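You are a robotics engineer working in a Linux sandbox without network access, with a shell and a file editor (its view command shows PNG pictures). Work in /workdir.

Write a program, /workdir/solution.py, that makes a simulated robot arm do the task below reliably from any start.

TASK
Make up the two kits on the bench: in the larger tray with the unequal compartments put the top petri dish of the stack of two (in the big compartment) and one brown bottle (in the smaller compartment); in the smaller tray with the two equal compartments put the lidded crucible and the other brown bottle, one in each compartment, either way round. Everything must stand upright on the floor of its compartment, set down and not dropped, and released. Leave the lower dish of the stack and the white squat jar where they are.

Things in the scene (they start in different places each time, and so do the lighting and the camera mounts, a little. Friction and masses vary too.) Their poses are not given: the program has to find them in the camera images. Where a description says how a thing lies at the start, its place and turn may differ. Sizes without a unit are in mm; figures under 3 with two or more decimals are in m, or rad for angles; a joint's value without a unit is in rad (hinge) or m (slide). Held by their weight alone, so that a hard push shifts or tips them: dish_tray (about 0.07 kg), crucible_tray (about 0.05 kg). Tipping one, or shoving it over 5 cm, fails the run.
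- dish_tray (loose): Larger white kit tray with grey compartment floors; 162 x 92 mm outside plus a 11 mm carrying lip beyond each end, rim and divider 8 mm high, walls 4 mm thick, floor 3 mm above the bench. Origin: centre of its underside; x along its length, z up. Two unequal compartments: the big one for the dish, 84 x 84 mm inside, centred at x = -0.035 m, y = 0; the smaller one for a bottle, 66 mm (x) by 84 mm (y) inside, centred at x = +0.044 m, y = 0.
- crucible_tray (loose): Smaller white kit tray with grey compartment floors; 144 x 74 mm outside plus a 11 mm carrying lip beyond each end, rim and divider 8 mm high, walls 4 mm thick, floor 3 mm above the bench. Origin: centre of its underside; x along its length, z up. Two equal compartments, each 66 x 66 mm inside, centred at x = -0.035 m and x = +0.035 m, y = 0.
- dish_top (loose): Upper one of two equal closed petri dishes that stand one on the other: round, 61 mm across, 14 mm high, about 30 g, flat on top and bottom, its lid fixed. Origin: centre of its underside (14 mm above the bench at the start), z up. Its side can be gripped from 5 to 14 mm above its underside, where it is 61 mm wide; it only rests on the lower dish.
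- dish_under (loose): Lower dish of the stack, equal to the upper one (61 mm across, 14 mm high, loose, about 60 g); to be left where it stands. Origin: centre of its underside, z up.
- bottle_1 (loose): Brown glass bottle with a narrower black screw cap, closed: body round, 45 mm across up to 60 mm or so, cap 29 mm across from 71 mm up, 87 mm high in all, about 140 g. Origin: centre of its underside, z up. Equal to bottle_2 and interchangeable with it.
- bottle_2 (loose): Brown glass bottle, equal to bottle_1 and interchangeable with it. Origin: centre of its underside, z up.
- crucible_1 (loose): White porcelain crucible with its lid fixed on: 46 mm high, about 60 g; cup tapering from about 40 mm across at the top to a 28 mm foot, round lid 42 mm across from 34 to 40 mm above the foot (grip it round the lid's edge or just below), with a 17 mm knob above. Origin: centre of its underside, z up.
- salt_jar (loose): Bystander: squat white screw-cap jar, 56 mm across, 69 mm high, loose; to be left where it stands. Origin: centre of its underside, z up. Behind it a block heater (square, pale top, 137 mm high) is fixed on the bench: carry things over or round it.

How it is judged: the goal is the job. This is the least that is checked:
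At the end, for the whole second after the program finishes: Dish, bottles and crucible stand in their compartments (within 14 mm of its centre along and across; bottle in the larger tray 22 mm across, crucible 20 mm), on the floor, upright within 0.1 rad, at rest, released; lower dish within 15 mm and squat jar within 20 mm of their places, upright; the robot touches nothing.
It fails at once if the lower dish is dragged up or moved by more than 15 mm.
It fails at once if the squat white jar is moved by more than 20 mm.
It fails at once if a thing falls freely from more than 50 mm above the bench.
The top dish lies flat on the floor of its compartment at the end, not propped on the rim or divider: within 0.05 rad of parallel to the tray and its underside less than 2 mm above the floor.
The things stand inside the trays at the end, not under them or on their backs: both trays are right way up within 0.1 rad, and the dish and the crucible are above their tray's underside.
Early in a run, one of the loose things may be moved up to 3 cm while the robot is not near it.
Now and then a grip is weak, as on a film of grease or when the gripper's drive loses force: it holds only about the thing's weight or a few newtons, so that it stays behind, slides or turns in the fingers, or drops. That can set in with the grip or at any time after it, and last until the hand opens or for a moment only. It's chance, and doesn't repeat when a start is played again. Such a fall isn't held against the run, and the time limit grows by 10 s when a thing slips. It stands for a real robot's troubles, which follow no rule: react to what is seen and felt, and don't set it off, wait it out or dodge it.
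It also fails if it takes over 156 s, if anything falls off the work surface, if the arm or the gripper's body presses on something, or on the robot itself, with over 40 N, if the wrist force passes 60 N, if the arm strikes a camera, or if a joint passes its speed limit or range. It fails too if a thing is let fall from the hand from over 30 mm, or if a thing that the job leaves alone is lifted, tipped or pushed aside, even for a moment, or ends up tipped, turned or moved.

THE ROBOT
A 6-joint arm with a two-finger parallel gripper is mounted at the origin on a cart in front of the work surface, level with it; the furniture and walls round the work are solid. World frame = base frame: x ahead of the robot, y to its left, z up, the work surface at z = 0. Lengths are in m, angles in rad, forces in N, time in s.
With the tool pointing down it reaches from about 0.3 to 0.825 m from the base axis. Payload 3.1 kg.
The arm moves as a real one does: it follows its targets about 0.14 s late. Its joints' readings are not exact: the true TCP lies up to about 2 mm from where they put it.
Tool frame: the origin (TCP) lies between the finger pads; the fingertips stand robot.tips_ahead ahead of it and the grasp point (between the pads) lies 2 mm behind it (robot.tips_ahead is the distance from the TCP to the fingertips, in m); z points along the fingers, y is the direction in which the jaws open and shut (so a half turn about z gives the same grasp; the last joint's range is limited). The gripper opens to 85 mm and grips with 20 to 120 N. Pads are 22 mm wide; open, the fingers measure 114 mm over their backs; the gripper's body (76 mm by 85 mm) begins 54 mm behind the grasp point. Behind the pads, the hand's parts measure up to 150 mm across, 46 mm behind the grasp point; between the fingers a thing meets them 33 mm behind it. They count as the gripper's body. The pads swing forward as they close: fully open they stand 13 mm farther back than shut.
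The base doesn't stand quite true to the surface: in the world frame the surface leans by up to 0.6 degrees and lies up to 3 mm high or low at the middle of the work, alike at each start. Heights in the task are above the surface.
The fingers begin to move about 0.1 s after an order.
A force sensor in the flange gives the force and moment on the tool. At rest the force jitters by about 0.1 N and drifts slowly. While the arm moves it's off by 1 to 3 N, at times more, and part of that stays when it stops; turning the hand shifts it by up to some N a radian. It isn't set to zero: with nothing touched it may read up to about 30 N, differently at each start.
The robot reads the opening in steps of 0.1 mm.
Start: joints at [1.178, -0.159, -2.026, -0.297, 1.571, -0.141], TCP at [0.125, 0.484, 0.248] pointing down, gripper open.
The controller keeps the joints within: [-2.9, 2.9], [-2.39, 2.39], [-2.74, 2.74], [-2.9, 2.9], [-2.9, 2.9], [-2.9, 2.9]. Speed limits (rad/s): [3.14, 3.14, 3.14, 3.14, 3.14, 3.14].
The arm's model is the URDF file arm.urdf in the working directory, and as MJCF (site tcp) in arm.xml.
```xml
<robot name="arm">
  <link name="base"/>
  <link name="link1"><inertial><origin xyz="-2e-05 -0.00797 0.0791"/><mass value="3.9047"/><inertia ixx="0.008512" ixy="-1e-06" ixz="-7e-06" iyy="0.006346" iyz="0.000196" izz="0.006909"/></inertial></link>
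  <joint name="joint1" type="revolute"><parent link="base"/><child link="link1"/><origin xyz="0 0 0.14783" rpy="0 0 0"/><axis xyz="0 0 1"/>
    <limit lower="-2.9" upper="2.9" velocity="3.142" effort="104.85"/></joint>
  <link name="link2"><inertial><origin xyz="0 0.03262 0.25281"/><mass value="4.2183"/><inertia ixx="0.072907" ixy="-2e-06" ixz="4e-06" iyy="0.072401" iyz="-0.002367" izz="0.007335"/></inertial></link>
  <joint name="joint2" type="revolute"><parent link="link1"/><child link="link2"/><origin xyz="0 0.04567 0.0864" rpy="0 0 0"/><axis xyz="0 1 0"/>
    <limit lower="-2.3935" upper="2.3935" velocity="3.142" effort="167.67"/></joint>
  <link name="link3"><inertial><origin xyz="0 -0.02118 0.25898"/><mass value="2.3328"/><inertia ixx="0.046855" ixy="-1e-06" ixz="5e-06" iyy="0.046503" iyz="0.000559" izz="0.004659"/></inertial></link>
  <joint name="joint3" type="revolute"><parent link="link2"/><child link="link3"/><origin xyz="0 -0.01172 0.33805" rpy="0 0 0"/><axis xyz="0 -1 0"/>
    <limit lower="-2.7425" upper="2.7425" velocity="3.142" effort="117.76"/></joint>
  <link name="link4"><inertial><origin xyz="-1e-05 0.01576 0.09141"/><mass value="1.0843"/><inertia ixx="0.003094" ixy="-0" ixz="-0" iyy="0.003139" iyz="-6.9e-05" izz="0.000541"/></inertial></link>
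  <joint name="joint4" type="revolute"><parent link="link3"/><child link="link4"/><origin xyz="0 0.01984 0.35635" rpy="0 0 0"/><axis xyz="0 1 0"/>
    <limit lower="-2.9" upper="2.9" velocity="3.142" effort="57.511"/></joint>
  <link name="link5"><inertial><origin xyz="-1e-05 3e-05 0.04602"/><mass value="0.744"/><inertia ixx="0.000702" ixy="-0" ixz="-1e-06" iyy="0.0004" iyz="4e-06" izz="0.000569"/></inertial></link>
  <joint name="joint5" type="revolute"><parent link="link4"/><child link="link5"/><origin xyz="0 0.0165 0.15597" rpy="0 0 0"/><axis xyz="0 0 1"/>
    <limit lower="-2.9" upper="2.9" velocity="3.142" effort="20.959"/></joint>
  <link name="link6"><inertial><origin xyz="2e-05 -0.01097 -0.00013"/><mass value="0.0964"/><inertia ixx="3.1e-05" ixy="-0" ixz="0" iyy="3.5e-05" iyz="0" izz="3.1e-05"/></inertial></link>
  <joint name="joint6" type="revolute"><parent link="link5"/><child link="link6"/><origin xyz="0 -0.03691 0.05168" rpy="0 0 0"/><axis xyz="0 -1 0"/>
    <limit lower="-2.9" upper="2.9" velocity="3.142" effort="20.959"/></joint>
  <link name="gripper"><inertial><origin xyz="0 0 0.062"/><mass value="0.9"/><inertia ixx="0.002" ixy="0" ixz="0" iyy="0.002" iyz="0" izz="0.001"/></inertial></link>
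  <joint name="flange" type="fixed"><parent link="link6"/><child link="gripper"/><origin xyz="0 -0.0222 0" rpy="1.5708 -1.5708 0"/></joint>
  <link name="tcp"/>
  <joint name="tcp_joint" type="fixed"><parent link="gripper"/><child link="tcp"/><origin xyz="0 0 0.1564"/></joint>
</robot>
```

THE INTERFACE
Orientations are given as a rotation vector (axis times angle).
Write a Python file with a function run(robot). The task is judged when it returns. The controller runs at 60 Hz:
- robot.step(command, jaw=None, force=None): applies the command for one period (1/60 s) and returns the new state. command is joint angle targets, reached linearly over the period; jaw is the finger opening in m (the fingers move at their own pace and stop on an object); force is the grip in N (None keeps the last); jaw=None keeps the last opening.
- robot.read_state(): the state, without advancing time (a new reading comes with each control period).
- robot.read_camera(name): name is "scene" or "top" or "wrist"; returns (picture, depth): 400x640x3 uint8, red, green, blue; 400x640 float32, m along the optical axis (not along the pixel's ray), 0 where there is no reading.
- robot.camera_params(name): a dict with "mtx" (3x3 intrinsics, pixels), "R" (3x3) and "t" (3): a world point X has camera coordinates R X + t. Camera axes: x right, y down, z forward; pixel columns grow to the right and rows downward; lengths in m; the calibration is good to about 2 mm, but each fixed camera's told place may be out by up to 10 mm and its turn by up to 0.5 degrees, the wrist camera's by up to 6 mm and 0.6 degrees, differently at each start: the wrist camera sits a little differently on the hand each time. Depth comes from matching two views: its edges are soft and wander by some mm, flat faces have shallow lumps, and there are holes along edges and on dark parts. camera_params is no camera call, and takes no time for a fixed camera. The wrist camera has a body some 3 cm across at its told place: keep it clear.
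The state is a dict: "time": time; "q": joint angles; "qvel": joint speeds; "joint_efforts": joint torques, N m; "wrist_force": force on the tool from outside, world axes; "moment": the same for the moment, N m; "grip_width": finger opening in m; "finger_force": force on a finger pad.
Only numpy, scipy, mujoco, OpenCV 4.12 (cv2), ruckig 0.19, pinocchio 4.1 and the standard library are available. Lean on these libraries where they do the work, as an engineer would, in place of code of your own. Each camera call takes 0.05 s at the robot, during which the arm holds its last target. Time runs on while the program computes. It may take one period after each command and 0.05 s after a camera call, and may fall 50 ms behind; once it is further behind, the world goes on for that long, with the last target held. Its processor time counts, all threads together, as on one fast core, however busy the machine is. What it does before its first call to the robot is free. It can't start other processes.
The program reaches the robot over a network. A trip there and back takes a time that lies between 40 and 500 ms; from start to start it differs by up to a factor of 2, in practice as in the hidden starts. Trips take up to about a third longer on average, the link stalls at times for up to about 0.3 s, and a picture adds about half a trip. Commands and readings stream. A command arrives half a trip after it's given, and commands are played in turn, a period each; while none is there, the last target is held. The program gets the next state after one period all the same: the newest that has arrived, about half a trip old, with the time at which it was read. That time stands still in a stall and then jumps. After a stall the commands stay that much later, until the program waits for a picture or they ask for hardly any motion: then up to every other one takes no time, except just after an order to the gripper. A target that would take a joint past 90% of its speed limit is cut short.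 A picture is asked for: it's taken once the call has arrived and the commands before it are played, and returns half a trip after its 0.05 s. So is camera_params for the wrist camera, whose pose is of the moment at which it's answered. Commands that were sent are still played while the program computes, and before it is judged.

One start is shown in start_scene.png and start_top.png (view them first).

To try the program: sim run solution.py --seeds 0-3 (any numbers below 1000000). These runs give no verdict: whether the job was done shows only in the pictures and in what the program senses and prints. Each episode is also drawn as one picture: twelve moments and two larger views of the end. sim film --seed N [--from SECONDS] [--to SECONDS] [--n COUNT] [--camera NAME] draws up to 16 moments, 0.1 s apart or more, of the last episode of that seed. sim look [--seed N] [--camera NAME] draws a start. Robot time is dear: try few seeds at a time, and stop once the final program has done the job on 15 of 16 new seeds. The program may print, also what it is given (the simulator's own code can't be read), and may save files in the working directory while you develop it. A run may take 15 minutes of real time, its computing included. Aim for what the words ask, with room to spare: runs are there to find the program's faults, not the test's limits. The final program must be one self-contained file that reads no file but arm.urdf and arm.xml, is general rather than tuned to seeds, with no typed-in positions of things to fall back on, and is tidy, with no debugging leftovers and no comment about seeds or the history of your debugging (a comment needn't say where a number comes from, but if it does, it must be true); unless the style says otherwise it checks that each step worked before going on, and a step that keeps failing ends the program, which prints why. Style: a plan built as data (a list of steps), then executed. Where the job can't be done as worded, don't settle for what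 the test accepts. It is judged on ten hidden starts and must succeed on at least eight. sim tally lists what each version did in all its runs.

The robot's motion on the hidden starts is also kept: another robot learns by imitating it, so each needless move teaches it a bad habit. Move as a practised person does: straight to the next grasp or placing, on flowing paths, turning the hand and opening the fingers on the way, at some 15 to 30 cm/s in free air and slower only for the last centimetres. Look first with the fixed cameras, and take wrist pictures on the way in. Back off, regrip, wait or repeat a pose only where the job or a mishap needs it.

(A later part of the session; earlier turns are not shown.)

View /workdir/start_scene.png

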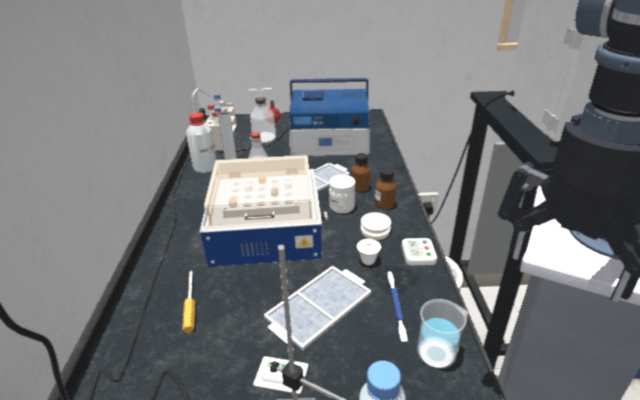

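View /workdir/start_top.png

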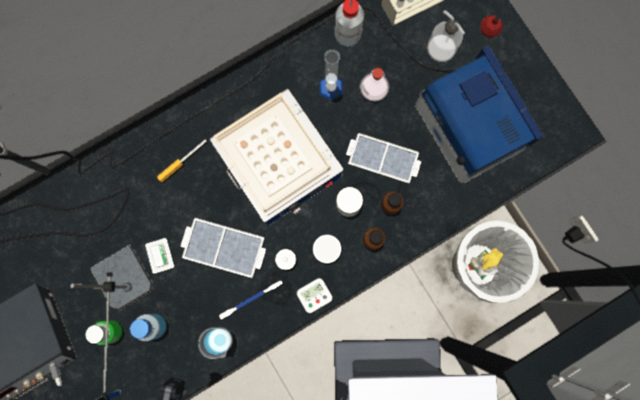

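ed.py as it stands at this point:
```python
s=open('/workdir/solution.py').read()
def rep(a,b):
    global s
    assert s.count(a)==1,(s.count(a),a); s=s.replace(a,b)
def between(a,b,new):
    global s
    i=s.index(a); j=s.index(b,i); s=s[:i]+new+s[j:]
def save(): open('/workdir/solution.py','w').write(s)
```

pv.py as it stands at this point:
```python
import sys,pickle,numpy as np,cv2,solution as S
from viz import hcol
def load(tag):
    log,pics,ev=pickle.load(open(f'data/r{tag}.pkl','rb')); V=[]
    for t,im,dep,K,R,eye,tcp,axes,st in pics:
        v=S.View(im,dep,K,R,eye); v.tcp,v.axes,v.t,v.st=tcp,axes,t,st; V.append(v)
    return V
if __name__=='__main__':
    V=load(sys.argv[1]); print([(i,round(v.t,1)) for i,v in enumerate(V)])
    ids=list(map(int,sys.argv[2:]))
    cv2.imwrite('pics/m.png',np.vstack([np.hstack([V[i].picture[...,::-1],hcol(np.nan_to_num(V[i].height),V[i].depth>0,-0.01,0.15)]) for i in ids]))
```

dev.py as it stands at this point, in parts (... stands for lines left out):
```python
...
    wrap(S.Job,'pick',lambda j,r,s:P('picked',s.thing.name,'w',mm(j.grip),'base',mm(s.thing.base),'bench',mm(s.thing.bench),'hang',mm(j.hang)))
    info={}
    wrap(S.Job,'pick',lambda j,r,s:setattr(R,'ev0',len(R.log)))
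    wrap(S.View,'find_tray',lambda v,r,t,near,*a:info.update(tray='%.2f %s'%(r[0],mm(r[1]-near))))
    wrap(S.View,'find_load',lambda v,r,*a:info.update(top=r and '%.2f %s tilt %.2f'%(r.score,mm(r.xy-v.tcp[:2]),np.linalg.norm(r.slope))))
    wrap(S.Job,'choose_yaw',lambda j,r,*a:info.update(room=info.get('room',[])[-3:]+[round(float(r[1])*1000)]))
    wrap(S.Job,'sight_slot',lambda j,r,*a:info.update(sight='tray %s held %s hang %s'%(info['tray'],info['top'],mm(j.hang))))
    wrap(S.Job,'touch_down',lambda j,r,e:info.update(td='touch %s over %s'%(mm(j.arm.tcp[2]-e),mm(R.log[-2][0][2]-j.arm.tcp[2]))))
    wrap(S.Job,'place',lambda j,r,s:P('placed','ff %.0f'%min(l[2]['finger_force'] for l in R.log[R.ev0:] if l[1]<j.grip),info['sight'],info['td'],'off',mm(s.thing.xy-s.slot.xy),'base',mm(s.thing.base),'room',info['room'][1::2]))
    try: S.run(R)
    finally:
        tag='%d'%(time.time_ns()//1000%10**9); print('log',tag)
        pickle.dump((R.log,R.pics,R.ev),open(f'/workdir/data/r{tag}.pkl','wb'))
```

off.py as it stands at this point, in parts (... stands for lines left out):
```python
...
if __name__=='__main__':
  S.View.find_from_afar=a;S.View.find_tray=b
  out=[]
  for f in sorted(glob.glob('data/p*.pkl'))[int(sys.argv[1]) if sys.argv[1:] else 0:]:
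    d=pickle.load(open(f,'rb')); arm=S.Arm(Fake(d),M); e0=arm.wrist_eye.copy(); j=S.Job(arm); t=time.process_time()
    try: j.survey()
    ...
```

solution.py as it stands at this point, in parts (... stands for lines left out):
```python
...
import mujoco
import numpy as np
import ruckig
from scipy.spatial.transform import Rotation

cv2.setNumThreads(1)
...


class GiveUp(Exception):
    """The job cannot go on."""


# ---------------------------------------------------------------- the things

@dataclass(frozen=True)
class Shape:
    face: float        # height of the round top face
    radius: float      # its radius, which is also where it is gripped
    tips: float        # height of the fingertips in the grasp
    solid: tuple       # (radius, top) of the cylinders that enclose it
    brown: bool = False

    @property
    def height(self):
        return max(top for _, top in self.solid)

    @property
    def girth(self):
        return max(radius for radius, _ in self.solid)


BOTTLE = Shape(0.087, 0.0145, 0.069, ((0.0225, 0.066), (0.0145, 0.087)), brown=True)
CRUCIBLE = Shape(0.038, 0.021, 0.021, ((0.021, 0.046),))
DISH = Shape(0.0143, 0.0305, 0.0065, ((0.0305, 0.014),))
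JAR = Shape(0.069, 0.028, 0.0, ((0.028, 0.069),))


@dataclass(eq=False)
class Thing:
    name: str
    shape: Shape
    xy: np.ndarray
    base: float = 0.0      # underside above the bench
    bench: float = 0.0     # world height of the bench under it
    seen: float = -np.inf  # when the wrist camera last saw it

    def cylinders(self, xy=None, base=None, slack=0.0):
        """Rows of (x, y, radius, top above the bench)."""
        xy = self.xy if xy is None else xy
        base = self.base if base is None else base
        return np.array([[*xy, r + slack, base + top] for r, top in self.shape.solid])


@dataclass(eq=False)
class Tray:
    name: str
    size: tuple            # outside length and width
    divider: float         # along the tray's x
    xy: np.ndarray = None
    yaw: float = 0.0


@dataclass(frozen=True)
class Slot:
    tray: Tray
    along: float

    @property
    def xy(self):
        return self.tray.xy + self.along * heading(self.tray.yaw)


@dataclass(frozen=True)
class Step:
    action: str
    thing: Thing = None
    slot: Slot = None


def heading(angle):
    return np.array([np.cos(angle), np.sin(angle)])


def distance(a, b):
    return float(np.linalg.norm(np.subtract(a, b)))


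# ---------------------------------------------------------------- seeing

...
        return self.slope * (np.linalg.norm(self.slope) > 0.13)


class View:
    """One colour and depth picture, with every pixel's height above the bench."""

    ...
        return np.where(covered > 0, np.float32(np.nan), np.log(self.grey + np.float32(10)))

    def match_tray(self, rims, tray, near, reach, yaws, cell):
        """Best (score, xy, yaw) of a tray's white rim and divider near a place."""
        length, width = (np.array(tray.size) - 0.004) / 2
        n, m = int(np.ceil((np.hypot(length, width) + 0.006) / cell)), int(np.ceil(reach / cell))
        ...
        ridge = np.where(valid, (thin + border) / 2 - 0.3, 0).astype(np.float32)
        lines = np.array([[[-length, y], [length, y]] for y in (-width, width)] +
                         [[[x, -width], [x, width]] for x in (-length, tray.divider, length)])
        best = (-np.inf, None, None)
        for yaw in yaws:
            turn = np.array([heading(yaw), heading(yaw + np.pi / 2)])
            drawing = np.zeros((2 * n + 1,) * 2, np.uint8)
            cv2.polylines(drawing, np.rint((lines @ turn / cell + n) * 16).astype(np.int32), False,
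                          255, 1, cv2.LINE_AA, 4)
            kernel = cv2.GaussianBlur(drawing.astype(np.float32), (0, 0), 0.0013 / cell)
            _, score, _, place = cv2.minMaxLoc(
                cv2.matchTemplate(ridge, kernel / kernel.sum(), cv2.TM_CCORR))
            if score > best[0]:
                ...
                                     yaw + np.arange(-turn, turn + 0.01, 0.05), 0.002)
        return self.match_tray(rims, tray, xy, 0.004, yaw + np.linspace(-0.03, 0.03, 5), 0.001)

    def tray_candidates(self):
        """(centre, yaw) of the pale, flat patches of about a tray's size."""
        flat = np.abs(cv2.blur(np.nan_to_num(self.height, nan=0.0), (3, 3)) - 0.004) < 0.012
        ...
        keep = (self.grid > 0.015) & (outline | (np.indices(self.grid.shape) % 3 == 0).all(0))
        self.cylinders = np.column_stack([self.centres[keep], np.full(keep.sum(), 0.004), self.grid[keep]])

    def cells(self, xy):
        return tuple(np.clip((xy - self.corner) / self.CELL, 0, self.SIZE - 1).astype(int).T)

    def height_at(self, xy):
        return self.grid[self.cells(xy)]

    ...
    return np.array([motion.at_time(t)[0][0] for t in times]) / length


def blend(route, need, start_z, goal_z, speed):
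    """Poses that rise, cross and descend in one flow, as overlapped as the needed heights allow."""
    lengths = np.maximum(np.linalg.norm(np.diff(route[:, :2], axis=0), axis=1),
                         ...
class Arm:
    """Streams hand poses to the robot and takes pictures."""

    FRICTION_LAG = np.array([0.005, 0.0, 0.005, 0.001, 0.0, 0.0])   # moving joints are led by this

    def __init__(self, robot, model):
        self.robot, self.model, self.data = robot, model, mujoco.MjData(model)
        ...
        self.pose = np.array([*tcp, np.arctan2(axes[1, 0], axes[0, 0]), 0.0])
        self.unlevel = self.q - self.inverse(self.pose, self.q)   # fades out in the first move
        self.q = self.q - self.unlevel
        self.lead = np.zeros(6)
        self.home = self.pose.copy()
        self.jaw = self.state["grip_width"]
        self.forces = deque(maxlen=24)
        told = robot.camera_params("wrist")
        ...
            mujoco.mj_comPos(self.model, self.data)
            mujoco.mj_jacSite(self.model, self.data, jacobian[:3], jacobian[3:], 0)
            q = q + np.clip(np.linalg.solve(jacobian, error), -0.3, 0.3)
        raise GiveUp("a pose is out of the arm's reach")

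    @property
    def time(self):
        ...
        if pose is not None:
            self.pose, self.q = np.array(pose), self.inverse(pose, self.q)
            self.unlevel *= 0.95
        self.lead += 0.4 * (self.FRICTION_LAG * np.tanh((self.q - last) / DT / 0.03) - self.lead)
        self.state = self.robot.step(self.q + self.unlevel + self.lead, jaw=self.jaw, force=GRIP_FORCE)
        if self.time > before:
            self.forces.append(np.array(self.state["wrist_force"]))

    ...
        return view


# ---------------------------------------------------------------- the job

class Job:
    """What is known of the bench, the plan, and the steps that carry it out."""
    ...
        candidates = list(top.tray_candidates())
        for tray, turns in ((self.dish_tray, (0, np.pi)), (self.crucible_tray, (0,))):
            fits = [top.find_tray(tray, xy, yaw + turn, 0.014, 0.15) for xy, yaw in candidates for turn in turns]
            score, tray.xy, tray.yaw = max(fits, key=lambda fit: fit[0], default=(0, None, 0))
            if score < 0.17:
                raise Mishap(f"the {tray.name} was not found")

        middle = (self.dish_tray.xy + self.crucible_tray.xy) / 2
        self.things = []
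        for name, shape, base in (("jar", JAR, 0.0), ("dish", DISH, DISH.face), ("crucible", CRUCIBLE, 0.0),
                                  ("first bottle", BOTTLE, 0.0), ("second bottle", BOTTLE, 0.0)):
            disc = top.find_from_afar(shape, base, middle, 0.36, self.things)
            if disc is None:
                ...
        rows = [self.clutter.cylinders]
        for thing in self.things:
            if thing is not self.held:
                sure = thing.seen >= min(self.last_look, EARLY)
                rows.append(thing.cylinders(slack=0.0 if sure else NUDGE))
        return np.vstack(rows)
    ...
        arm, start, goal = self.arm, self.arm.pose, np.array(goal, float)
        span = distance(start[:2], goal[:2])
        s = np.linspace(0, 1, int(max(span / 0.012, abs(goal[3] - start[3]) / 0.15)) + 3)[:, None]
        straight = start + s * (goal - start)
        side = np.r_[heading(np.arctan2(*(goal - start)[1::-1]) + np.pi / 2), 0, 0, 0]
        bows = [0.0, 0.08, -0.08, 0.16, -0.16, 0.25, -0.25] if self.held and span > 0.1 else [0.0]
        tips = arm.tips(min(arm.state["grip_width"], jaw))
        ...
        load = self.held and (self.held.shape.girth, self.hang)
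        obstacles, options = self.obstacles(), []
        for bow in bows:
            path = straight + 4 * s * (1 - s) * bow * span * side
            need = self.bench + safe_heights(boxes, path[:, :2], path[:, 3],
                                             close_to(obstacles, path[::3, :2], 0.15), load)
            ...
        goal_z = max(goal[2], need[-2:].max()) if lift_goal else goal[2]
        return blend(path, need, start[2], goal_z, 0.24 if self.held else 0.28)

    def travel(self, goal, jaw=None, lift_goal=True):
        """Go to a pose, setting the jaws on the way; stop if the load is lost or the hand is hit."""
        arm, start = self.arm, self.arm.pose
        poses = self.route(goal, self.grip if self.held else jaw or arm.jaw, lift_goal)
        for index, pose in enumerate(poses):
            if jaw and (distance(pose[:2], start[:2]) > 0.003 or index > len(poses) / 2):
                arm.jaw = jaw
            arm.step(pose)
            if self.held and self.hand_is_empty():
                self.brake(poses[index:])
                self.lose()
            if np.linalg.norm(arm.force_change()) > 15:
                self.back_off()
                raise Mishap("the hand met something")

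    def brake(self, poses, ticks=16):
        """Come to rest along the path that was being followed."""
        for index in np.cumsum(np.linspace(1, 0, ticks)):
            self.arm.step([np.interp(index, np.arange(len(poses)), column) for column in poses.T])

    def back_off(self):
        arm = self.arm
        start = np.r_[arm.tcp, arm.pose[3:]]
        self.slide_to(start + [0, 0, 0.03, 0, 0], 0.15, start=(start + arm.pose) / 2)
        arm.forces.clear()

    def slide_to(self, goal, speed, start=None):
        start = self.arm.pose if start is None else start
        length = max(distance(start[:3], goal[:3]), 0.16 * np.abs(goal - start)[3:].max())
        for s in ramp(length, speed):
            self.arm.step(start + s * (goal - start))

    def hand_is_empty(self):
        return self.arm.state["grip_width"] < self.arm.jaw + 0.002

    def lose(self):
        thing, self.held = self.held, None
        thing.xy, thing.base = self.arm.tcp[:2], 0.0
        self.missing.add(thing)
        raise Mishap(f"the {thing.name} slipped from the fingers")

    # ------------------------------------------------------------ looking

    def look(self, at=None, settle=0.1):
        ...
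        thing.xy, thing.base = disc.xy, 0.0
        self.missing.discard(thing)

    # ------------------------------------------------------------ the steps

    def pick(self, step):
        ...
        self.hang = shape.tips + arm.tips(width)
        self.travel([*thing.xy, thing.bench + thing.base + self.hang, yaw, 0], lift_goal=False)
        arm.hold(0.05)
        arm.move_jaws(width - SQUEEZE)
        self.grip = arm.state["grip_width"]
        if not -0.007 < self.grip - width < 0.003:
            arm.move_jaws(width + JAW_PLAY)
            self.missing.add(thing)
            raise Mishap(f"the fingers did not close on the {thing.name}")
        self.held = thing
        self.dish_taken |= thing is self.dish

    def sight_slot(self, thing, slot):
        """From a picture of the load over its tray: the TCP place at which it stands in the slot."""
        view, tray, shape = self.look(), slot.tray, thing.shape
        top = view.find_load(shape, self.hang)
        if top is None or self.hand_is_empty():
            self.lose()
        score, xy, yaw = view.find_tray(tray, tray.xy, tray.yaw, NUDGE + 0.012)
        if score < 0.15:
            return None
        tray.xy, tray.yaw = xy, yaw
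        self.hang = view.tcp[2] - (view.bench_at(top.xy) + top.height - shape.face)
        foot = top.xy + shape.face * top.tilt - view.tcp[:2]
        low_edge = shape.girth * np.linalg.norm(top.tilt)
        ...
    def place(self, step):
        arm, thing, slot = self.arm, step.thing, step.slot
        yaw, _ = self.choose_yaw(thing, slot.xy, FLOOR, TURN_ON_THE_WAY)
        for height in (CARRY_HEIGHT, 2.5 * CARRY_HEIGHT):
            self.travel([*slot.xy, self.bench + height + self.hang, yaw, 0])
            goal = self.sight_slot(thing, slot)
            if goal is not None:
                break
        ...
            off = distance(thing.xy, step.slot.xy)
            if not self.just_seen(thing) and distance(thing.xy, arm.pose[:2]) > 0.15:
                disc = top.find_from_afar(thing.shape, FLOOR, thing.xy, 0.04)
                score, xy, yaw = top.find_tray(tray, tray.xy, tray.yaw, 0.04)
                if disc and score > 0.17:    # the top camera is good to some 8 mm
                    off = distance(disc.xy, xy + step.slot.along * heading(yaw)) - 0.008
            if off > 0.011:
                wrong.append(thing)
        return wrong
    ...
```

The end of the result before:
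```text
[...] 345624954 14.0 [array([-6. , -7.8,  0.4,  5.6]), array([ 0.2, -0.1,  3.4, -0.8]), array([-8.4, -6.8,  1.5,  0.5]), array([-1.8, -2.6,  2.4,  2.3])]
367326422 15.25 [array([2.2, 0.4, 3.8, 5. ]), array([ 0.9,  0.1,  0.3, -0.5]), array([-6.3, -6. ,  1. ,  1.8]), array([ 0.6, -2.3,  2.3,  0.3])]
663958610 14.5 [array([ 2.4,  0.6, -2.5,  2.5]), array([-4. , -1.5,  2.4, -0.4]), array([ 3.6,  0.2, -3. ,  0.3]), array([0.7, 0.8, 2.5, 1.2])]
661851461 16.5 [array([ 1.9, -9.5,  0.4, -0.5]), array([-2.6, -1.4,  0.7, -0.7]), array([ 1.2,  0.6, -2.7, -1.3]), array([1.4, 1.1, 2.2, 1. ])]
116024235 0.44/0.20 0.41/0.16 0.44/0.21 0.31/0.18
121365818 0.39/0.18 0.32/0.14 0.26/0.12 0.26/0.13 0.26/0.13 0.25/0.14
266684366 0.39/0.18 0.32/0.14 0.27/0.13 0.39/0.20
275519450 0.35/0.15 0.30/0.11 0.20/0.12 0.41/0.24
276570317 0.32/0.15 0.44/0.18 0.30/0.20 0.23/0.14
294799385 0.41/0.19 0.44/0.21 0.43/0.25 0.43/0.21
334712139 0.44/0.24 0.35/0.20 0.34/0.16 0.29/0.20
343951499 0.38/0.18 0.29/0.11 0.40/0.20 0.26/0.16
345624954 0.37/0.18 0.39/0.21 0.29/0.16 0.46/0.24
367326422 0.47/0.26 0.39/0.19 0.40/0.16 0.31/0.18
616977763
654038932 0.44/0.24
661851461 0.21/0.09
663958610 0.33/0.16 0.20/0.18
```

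```bash
cd /workdir; python - <<'E'
from ed import *
rep("from scipy.spatial","from scipy.optimize import least_squares\nfrom scipy.spatial")
rep('''    FRICTION_LAG = np.array([0.005, 0.0, 0.005, 0.001, 0.0, 0.0])   # moving joints are led by this
''','''    # Friction holds a moving joint this far behind its target, so the target is led by as much.
    LAG_FORWARD = np.array([0.0045, 0.0005, 0.006, 0.002, 0.0, 0.0])
    LAG_BACKWARD = np.array([0.004, 0.0015, 0.001, 0.002, 0.0, 0.0])
''')
rep('''        self.lead += 0.4 * (self.FRICTION_LAG * np.tanh((self.q - last) / DT / 0.03) - self.lead)
        self.state = self.robot.step(self.q + self.unlevel + self.lead, jaw=self.jaw, force=GRIP_FORCE)
''','''        moving = np.tanh((self.q - last) / DT / 0.03)
        self.lead += 0.4 * (moving * np.where(moving > 0, self.LAG_FORWARD, self.LAG_BACKWARD) - self.lead)
        target = np.clip(self.q + self.unlevel + self.lead, *self.limits)
        self.state = self.robot.step(target, jaw=self.jaw, force=GRIP_FORCE)
''')
rep("        self.lead = np.zeros(6)\n","        self.lead = np.zeros(6)\n        self.limits = (model.jnt_range + [0.05, -0.05]).T\n")
rep('''        raise GiveUp("a pose is out of the arm's reach")
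''','''        raise OutOfReach("a pose is out of the arm's reach")

    def link_points(self, q):
        """Points along the forearm and the wrist."""
        self.forward(q)
        joints = self.data.xpos[3:7]
        return np.linspace(joints[:-1], joints[1:], 7).reshape(-1, 3)
''')
rep('''    """The job cannot go on."""
''','''    """The job cannot go on."""


class OutOfReach(GiveUp):
    pass
''')
# shapes
rep('''    brown: bool = False
''','''    outline: tuple = ()  # (radius, height) corners of its side, by which it is found when fallen ...
    holds: tuple = ()    # ... and the (radius, height) places at which it can then be gripped
    brown: bool = False
''')
rep('''((0.0225, 0.066), (0.0145, 0.087)), brown=True)''','''((0.0225, 0.066), (0.0145, 0.087)), brown=True,
               outline=((0.0225, 0), (0.0225, 0.058), (0.013, 0.069), (0.0145, 0.072), (0.0145, 0.087)),
               holds=((0.0225, 0.045), (0.0225, 0.053), (0.0225, 0.036)))''')
rep('''((0.021, 0.046),))''','''((0.021, 0.046),),
                 outline=((0.013, 0), (0.0205, 0.035), (0.008, 0.040), (0.004, 0.046)),
                 holds=((0.021, 0.034),))''')
# tray fits
rep('''class View:''','''@dataclass
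class TrayFit:
    xy: np.ndarray
    yaw: float
    score: float
    rival: float           # the best score of any other place

    @property
    def sure(self):
        return self.score > 0.17 and self.rival < 0.8 * self.score


@dataclass
class Fallen:
    foot: np.ndarray       # centre of the underside: x, y, height above the bench
    azimuth: float         # of the axis from there to the top
    elevation: float

    @property
    def axis(self):
        return np.r_[np.cos(self.elevation) * heading(self.azimuth), np.sin(self.elevation)]


def fit_fallen(shape, points):
    """The pose in which a thing's side passes through the points, if there is one."""
    corners = np.array([(0, 0), *shape.outline, (0, shape.height)])
    starts, sides = corners[:-1], np.diff(corners, axis=0)

    def pose(p):
        fallen = Fallen(p[:3], *p[3:])
        fallen.foot = p[:3] - fallen.axis * shape.height / 2
        return fallen

    def misses(p):
        fallen = pose(p)
        along = (points - fallen.foot) @ fallen.axis
        out = np.linalg.norm(np.cross(points - fallen.foot, fallen.axis), axis=1)
        offsets = np.column_stack([out, along])[:, None] - starts
        share = np.clip((offsets * sides).sum(2) / (sides ** 2).sum(1), 0, 1)
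        return np.linalg.norm(offsets - share[..., None] * sides, axis=2).min(1)

    centre = np.r_[points[:, :2].mean(0), np.percentile(points[:, 2], 95) - 0.9 * shape.girth]
    fits = [least_squares(misses, np.r_[centre, azimuth, 0.05], x_scale=[0.01] * 3 + [0.3] * 2,
                          loss="soft_l1", f_scale=0.001, max_nfev=25)
            for azimuth in np.arange(8) * np.pi / 4]
    best = min(fits, key=lambda fit: fit.cost)
    fits_well = np.percentile(best.fun, 80) < 0.0018 and -0.5 < best.x[4] < 1.1
    return pose(best.x) if fits_well else None


class View:''')
rep('''"""Best (score, xy, yaw) of a tray's white rim and divider near a place."""''','''"""The best fit of a tray's white rim and divider near a place."""''')
rep("        best = (-np.inf, None, None)\n","        scores = []\n")
between("            _, score, _, place = cv2.minMaxLoc(","    def tray_candidates",'''            scores.append(cv2.matchTemplate(ridge, kernel / kernel.sum(), cv2.TM_CCORR))
        scores = np.array(scores)
        turn, row, column = np.unravel_index(scores.argmax(), scores.shape)
        rows, columns = np.indices(scores.shape[1:])
        rival = scores[:, np.hypot(rows - row, columns - column) * cell > 0.012].max(initial=0)
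        return TrayFit(near + cell * (np.array([column, row]) - m), yaws[turn], scores.max(), rival)

    def find_tray(self, tray, near, yaw, reach, turn=0.3):
        rims = self.rim_image()
        rough = self.match_tray(rims, tray, near, reach, yaw + np.arange(-turn, turn + 0.01, 0.05), 0.002)
        fit = self.match_tray(rims, tray, rough.xy, 0.004, rough.yaw + np.linspace(-0.03, 0.03, 5), 0.001)
        fit.rival = rough.rival * fit.score / max(rough.score, 0.01)
        return fit

''')
rep('''            score, tray.xy, tray.yaw = max(fits, key=lambda fit: fit[0], default=(0, None, 0))
            if score < 0.17:
                raise Mishap(f"the {tray.name} was not found")
''','''            fit = max(fits, key=lambda fit: fit.score, default=None)
            if fit is None or fit.score < 0.17:
                raise Mishap(f"the {tray.name} was not found")
            tray.xy, tray.yaw = fit.xy, fit.yaw
''')
rep('''        score, xy, yaw = view.find_tray(tray, tray.xy, tray.yaw, NUDGE + 0.012)
        if score < 0.15:
            return None
        tray.xy, tray.yaw = xy, yaw
''','''        fit = view.find_tray(tray, tray.xy, tray.yaw, reach, turn)
        if not fit.sure:
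            return None
        tray.xy, tray.yaw = fit.xy, fit.yaw
''')
rep("def sight_slot(self, thing, slot):","def sight_slot(self, thing, slot, reach, turn):")
rep("        for height in (CARRY_HEIGHT, 2.5 * CARRY_HEIGHT):","        for height, reach, turn in ((CARRY_HEIGHT, NUDGE + 0.012, 0.3), (2.5 * CARRY_HEIGHT, 0.07, 0.8)):")
rep("self.sight_slot(thing, slot)","self.sight_slot(thing, slot, reach, turn)")
rep('''                score, xy, yaw = top.find_tray(tray, tray.xy, tray.yaw, 0.04)
                if disc and score > 0.17:    # the top camera is good to some 8 mm
                    off = distance(disc.xy, xy + step.slot.along * heading(yaw)) - 0.008
''','''                fit = top.find_tray(tray, tray.xy, tray.yaw, 0.04)
                if disc and fit.sure:    # the top camera is good to some 8 mm
                    off = distance(disc.xy, fit.xy + step.slot.along * heading(fit.yaw)) - 0.008
''')
# following a path
between("    def travel(","    def brake(",'''    def travel(self, goal, jaw=None, lift_goal=True):
        """Go to a pose, setting the jaws on the way."""
        self.follow(self.route(goal, self.grip if self.held else jaw or self.arm.jaw, lift_goal), jaw)

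    def follow(self, poses, jaw=None):
        """Stream the poses; stop if the load is lost or the hand meets something."""
        arm, start = self.arm, self.arm.pose
        for index, pose in enumerate(poses):
            if jaw and (distance(pose[:2], start[:2]) > 0.003 or index > len(poses) / 2):
                arm.jaw = jaw
            arm.step(pose)
            if self.held and self.hand_is_empty():
                self.lose(poses[index:])
            if np.linalg.norm(arm.force_change()) > 15:
                self.back_off()
                raise Mishap("the hand met something")

''')
between("    def brake(","    # ------------------------------------------------------------ looking",'''    def back_off(self):
        arm = self.arm
        touched = np.r_[arm.tcp, arm.pose[3:]]
        for pose in straight((touched + arm.pose) / 2, touched + [0, 0, 0.03, 0, 0], 0.15):
            arm.step(pose)
        arm.forces.clear()

    def hand_is_empty(self):
        return self.arm.state["grip_width"] < self.arm.jaw + 0.002

    def lose(self, path=None):
        """Note where the load was lost, and come to rest along the path that was being followed."""
        thing, self.held = self.held, None
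        thing.xy, thing.base = self.arm.tcp[:2], 0.0
        self.missing.add(thing)
        if path is not None:
            for index in np.cumsum(np.linspace(1, 0, 16)):
                self.arm.step([np.interp(index, np.arange(len(path)), column) for column in path.T])
        raise Mishap(f"the {thing.name} slipped from the fingers")

''')
rep('''def blend(route''','''def straight(start, goal, speed):
    """The poses of a straight move."""
    length = max(distance(start[:3], goal[:3]), 0.16 * np.abs(goal - start)[3:].max())
    return start + ramp(length, speed)[:, None] * (goal - start)


def blend(route''')
rep("        straight = start + s * (goal - start)\n","        line = start + s * (goal - start)\n")
rep("path = straight + 4","path = line + 4")
rep("sure = thing.seen >= min(self.last_look, EARLY)","sure = thing.seen >= min(self.last_look, EARLY) and thing not in self.missing")
between("    def spot(","    # ------------------------------------------------------------ the steps",'''    def unexplained(self, view, thing):
        """The pixels that belong neither to the clutter nor to any other thing."""
        mask = np.isfinite(view.height)
        xy = np.nan_to_num(np.stack([view.x, view.y], -1))
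        clutter = self.clutter.ceiling[self.clutter.cells(xy)]
        mask &= (clutter == 0) | (view.height > clutter + 0.005)
        for other in self.things:
            if other is not thing and other not in self.missing:
                on_other = np.hypot(view.x - other.xy[0], view.y - other.xy[1]) < other.shape.girth + 0.003
                mask &= ~(on_other & (view.height < other.base + other.shape.height + 0.003))
        return mask

    def strays(self, view, thing):
        """Points of each unexplained lump that could be the thing, the nearest first."""
        mask = self.unexplained(view, thing) & (view.height > 0.011) & (view.height < 0.1)
        mask = cv2.morphologyEx(mask.astype(np.uint8), cv2.MORPH_CLOSE, np.ones((3, 3)))
        count, labels = cv2.connectedComponents(cv2.erode(mask, np.ones((5, 5))))
        lumps = []
        for label in range(1, count):
            pixels = (labels == label) & (view.depth > 0)
            if 0.0004 < ((view.depth[pixels] / view.mtx[0, 0]) ** 2).sum() < 0.006:
                points = np.column_stack([view.x[pixels], view.y[pixels], view.height[pixels]])
                if self.clutter.edge_distance(points[:, :2].mean(0)) > 0:
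                    lumps.append(points[::len(points) // 200 + 1].astype(float))
        return sorted(lumps, key=lambda points: distance(points[:, :2].mean(0), thing.xy))

    def spot_standing(self, view, thing):
        """Whether the picture shows the thing standing near where it was last known to be."""
        shape, mask = thing.shape, self.unexplained(view, thing)
        discs = [view.find_disc(shape.radius, base + shape.face, thing.xy, 0.15, 0.007, 0.002, mask)
                 for base in ((0.003, 0.009, DISH.face) if thing is self.dish else (0.003,))]
        disc = max(filter(None, discs), key=lambda d: d.score, default=None)
        if disc and disc.score > 0.6 and np.linalg.norm(disc.slope) < 0.45:
            if not shape.outline or self.spot_fallen(view, thing) is None:
                self.note(thing, view, view.find_top(shape, disc.height - shape.face, disc.xy, 0.01) or disc)
        return self.just_seen(thing)

    def spot_fallen(self, view, thing):
        for points in self.strays(view, thing)[:2] if thing.shape.outline else ():
            fallen = fit_fallen(thing.shape, points)
            if fallen:
                thing.xy = (fallen.foot + fallen.axis * thing.shape.height / 2)[:2]
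                thing.bench = view.bench_at(thing.xy)
                return fallen
        return None

    def search(self, thing):
        """Find a lost thing: from where the hand is, from higher up, then with the top camera."""
        arm, before = self.arm, None
        if self.spot_standing(self.look(), thing):
            return
        for _ in range(8):
            if before is None or distance(thing.xy, arm.pose[:2]) > 0.04:
                yaws = turns_at(thing.xy)
                self.travel([*thing.xy, 0.2, np.clip(arm.pose[3], yaws[0], yaws[-1]), 0], jaw=0.08)
            view = self.look(settle=0.3)
            if self.spot_standing(view, thing):
                return
            fallen = self.spot_fallen(view, thing)
            if fallen and before and distance(fallen.foot, before.foot) < 0.0025:
                self.stand_up(thing, fallen)
                return
            before = fallen
            if fallen is None:
                self.travel(arm.home)
                lumps = self.strays(arm.top_view(self.shift), thing)
                if not lumps or distance(lumps[0][:, :2].mean(0), view.tcp[:2]) < 0.02:
                    break
                thing.xy = lumps[0][:, :2].mean(0)
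        raise GiveUp(f"the {thing.name} is not to be seen at rest in a pose in which it can be taken")

    def stand_up(self, thing, fallen):
        """Take a fallen thing with a leaning hand, turn it upright and set it down on the bench."""
        arm = self.arm
        others = [t for t in self.things if t is not thing]
        moves = Righting(arm, self.clutter, others, (self.dish_tray, self.crucible_tray), thing).plan(fallen)
        if moves is None:
            raise Blocked(f"there is no room to stand the fallen {thing.name} up")
        print(f"{arm.time:.1f} s: standing the fallen {thing.name} up")
        try:
            for pose in moves.reach:
                self.follow(straight(arm.pose, pose, 0.15), jaw=moves.width + JAW_PLAY)
            arm.hold(0.2)
            self.close_on(thing, moves.width)
            for pose in (*moves.carry, moves.down + [0, 0, 0.007, 0, 0]):
                self.follow(straight(arm.pose, pose, 0.15))
            self.touch_down(moves.down[2] - 0.002)
            self.held, thing.xy, thing.base = None, moves.site, 0.0
            self.missing.discard(thing)
            arm.move_jaws(moves.width + JAW_PLAY)
            self.follow(straight(arm.pose, moves.away, 0.1))
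        finally:
            high = np.r_[arm.pose[:2], Righting.HIGH, arm.pose[3:]]
            for goal in (high, high * [1, 1, 1, 1, 0]):
                for pose in straight(arm.pose, goal, 0.17):
                    arm.step(pose)
            self.last_look = np.inf
            if self.held:
                raise GiveUp(f"the hand met something while standing the {thing.name} up")

    def close_on(self, thing, width):
        arm = self.arm
        arm.move_jaws(width - SQUEEZE)
        self.grip = arm.state["grip_width"]
        if not -0.008 < self.grip - width < 0.003:
            arm.move_jaws(width + JAW_PLAY)
            self.missing.add(thing)
            raise Mishap(f"the fingers did not close on the {thing.name}")
        self.held = thing

''')
between("        arm.move_jaws(width - SQUEEZE)\n        self.grip = arm.state[\"grip_width\"]\n        if not -0.007","        self.dish_taken |=","        self.close_on(thing, width)\n")
rep('''    def cells(self, xy):
        return tuple(np.clip((xy - self.corner) / self.CELL, 0, self.SIZE - 1).astype(int).T)

    def height_at(self, xy):
        return self.grid[self.cells(xy)]
''','''    def cells(self, xy):
        cells = np.clip((xy - self.corner) / self.CELL, 0, self.SIZE - 1).astype(int)
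        return cells[..., 0], cells[..., 1]
''')
rep('''# ---------------------------------------------------------------- the job
''','''# ---------------------------------------------------------------- standing a fallen thing up

@dataclass
class RightingMoves:
    width: float
    reach: list            # poses to the grasp
    carry: list            # poses to above the site
    down: np.ndarray       # the pose in which the thing stands on the site
    away: np.ndarray
    site: np.ndarray


class Righting:
    """Plans a grasp with the hand leaning over a fallen thing's top end, and a quarter turn."""

    HIGH = 0.23            # TCP height at which the hand can lean freely
    BITE = 0.006           # fingertips beyond the thing's axis
    LINK = 0.06            # radius of the arm's links

    def __init__(self, arm, clutter, others, trays, thing):
        self.arm, self.clutter, self.thing = arm, clutter, thing
        self.width = 2 * thing.shape.holds[0][0]
        ground = clutter.grid.copy()
        for x, y, radius, top in np.vstack([t.cylinders() for t in others]):
            under = np.linalg.norm(clutter.centres - [x, y], axis=2) < radius + 0.002
            ground[under] = np.maximum(ground[under], top)

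        def widened(reach):
            size = 2 * round(reach / clutter.CELL) + 1
            return cv2.dilate(ground, cv2.getStructuringElement(cv2.MORPH_ELLIPSE, (size, size)))

        self.for_hand, self.for_links = widened(0.006), widened(self.LINK)
        free = (widened(0.055) < 0.012) & (clutter.edge_distances > 0.05)
        for tray in trays:
            local = (clutter.centres - tray.xy) @ np.column_stack([heading(tray.yaw), heading(tray.yaw + np.pi / 2)])
            free &= (np.abs(local) > np.array(tray.size) / 2 + [0.05, 0.04]).any(2)
        sites = clutter.centres[::5, ::5][free[::5, ::5]]
        sites = sites[np.abs(np.linalg.norm(sites, axis=1) - 0.56) < 0.17]
        self.sites = sites[np.argsort(np.linalg.norm(sites - thing.xy, axis=1))[:40]]

        self.tips = arm.tips(self.width)
        hand = []
        for x, dx, y, dy, above in hand_boxes(self.width + JAW_PLAY, self.tips)[:6]:
            hand += itertools.product(*(np.linspace(c - d, c + d, int(d / 0.006) + 2) for c, d in ((x, dx), (y, dy))),
                                      -above - np.arange(0, 0.11 if dx > 0.035 else 0.04, 0.013))
        self.hand = np.vstack([hand, np.multiply(hand, [1, -1, 1])])

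    def hand_clear(self, pose):
        points = self.hand @ tool_axes(pose).T + pose[:3]
        return (points[:, 2] - self.thing.bench - self.for_hand[self.clutter.cells(points[:, :2])]).min() > 0.005

    def passable(self, poses, q):
        """The joints at the end of straight moves through the poses; None if anything is in the way."""
        for start, goal in itertools.pairwise(poses):
            for pose in np.linspace(start, goal, int(max(distance(start[:3], goal[:3]) / 0.025,
                                                         distance(start[3:], goal[3:]) / 0.2)) + 2)[1:]:
                try:
                    q = self.arm.inverse(pose, q)
                except OutOfReach:
                    return None
                links = self.arm.link_points(q)
                room = links[:, 2] - self.LINK - self.for_links[self.clutter.cells(links[:, :2])]
                easy = q[2] < -0.45 and abs(q[3]) < 1.5 and abs(q[4] - np.pi / 2) < 1.15 and abs(q[5]) < 2.8
                if not (easy and room.min() > 0.015 and self.hand_clear(pose)):
                    return None
        return q

    def plan(self, fallen):
        turn = np.pi / 2 - fallen.elevation
        for lean, (_, hold), side, wrap in itertools.product(np.radians([45, 35, 25, 52]), self.thing.shape.holds,
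                                                             (1, -1), (0, -1, 1, -2)):
            yaw = fallen.azimuth + (side > 0) * np.pi + 2 * np.pi * wrap
            grasp = np.r_[0, 0, 0, yaw, side * lean]
            grasp[:3] = self.tcp_for(fallen.foot + hold * fallen.axis, grasp)
            if abs(yaw - turns_at(grasp[:2]).mean()) > 3.5 or not self.hand_clear(grasp):
                continue
            reach = [np.r_[grasp[:2], self.HIGH, grasp[3:]], grasp]
            q = self.passable([self.arm.pose, *reach], self.arm.q)
            if q is None:
                continue
            for site, yaw in itertools.product(self.sites, grasp[3] + np.radians(sorted(range(-180, 181, 20), key=abs))):
                down = np.r_[0, 0, 0, yaw, side * (lean - turn)]
                down[:3] = self.tcp_for(np.r_[site, hold], down)
                if not self.hand_clear(down):
                    continue
                away = np.r_[down[:3] - 0.05 * tool_axes(down)[:, 2], down[3:]]
                leave = [down, away, np.r_[away[:2], self.HIGH, away[3:]], np.r_[away[:2], self.HIGH, yaw, 0]]
                height = self.load_height(grasp, down, hold)
                carry = [np.r_[pose[:2], height, pose[3:]] for pose in (grasp, down)]
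                if self.passable([grasp, *carry, *leave], q) is not None:
                    return RightingMoves(self.width, reach, carry, down, away, site)
        return None

    def tcp_for(self, point, pose):
        """The TCP's place when a point (height above the bench) is just between the fingertips."""
        return point + [0, 0, self.thing.bench] - (self.tips - self.BITE) * tool_axes(pose)[:, 2]

    def load_height(self, start, goal, hold):
        """A TCP height at which the turning thing and the hand pass over what lies between."""
        return self.for_links[self.clutter.cells(np.linspace(start[:2], goal[:2], 20))].max() + hold + 0.045


# ---------------------------------------------------------------- the job
''')
save()
s=open('dev.py').read().replace("(r[0],mm(r[1]-near))","(r.score,mm(r.xy-near))").replace("tray='%.2f %s'%(r.score,","tray='%.2f/%.2f %s'%(r.score,r.rival,")
s=s.replace("    try: S.run(R)","    wrap(S.Job,'spot_fallen',lambda j,r,*a:r and P('  fallen',mm(r.foot),'%.2f %.2f'%(r.azimuth,r.elevation)))\n    wrap(S.Righting,'plan',lambda j,r,*a:r and P('  right',np.round(r.reach[-1],3).tolist(),np.round(r.down,3).tolist()))\n    try: S.run(R)")
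open('dev.py','w').write(s)
E
sed -i "s/r\[0\],end/r.score,end/" off.py
cat > t2.py <<'E'
from off import *
from pv import load
for tag,name in (('654038932','first bottle'),('616977763','crucible'),('663958610','second bottle'),('661851461','second bottle')):
    log,pics,ev=pickle.load(open(f'data/r{tag}.pkl','rb')); V=load(tag)
    F=Fake(pickle.load(open(sorted(glob.glob('data/p*.pkl'))[0],'rb'))); arm=S.Arm(F,M); j=S.Job(arm)
    arm.top_view=lambda *a:V[0]; arm.wrist_view=lambda:V[1]; j.survey()
    last=S.View(V[-1].picture,V[-1].depth,V[-1].mtx,V[-1].rotation,V[-1].eye)
    th=[t for t in j.things if t.name==name][0]; rest=[]
    for t in j.things:
        if t is not th and t is not j.lower_dish:
            r=last.find_from_afar(t.shape,t.base,t.xy,0.04,rest) or last.find_from_afar(t.shape,0.003,t.xy,0.3,rest+[j.lower_dish])
            if r: t.xy=r.xy; t.base=r.height-t.shape.face
            rest.append(t)
    for v in V[2:-1]: j.clutter.sharpen(v)
    j.missing.add(th); v=V[-2]; th.xy=v.tcp[:2]; j.last_look=1
    print(tag,'top strays',[p.mean(0).round(3) for p in j.strays(last,th)])
    for v in (V[-3],V[-2]):
        t=time.process_time(); st=j.spot_standing(v,th); f=j.spot_fallen(v,th); print('  ',st,f,time.process_time()-t)
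    if f:
        arm.pose=log[-1][0].copy(); arm.pose=np.r_[v.tcp,np.arctan2(v.axes[1,0],v.axes[0,0]),0]; arm.q=v.st['q']; arm.pose[3]=arm.q[0]-arm.q[5]
        t=time.process_time(); R=S.Righting(arm,j.clutter,[x for x in j.things if x is not th],(j.dish_tray,j.crucible_tray),th); m=R.plan(f)
        print('  ',len(R.sites),len(R.hand),m and (m.reach[-1].round(2),m.carry[0][2],m.down.round(2)),time.process_time()-t)
E
python t2.py
```

```text
654038932 top strays [array([0.419, 0.382, 0.042]), array([0.217, 0.448, 0.057]), array([0.181, 0.798, 0.079]), array([0.614, 0.848, 0.043]), array([ 0.587, -0.492,  0.059])]
   False Fallen(foot=array([0.41257465, 0.33801053, 0.03435703]), azimuth=np.float64(1.344646160901338), elevation=np.float64(-0.19530746846503688)) 0.18421192100000017
   False Fallen(foot=array([0.41176914, 0.33870473, 0.03422535]), azimuth=np.float64(1.370497277713793), elevation=np.float64(-0.19655661221016327)) 0.17739482900000003
   29 1592 (array([ 0.42,  0.39,  0.03,  1.37, -0.61]), np.float64(0.13606353104114532), array([ 0.41,  0.31,  0.05, -1.07,  1.16])) 0.1900481930000002
616977763 top strays [array([0.413, 0.412, 0.029]), array([0.222, 0.448, 0.056]), array([0.645, 0.789, 0.046]), array([0.603, 0.875, 0.042])]
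   False Fallen(foot=array([0.35788904, 0.58836688, 0.00107074]), azimuth=np.float64(0.6878848713261874), elevation=np.float64(-0.19043329866007502)) 0.38374283799999986
   False Fallen(foot=array([0.38778318, 0.61225712, 0.00222995]), azimuth=np.float64(3.6891719997832215), elevation=np.float64(-0.2524869224098835)) 0.18722828199999997
   23 1592 None 0.007111323000000169
663958610 top strays [array([0.505, 0.064, 0.038]), array([0.219, 0.45 , 0.052]), array([ 0.588, -0.491,  0.05 ]), array([0.34 , 0.827, 0.065]), array([0.593, 0.882, 0.038])]
   False Fallen(foot=array([0.54368488, 0.08006311, 0.02184873]), azimuth=np.float64(3.6675154953699742), elevation=np.float64(-0.004904830983770894)) 0.1525914690000003
   False Fallen(foot=array([0.54157605, 0.08025078, 0.02240235]), azimuth=np.float64(3.674064379054785), elevation=np.float64(-0.02601951637772455)) 0.1977345960000001
   40 1592 None 0.1391437640000004
661851461 top strays [array([0.684, 0.03 , 0.037]), array([0.225, 0.457, 0.061]), array([0.604, 0.874, 0.04 ]), array([0.477, 0.877, 0.025]), array([0.323, 0.826, 0.067])]
   False Fallen(foot=array([ 0.65540287, -0.00980903,  0.02212654]), azimuth=np.float64(0.5647710101485444), elevation=np.float64(-0.005513063343592786)) 0.17200080600000067
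   False Fallen(foot=array([ 0.64888162, -0.00161774,  0.02214501]), azimuth=np.float64(6.932033577798774), elevation=np.float64(-0.010714528664510593)) 0.1643748030000003
   24 1592 None 0.009432592999999656
```

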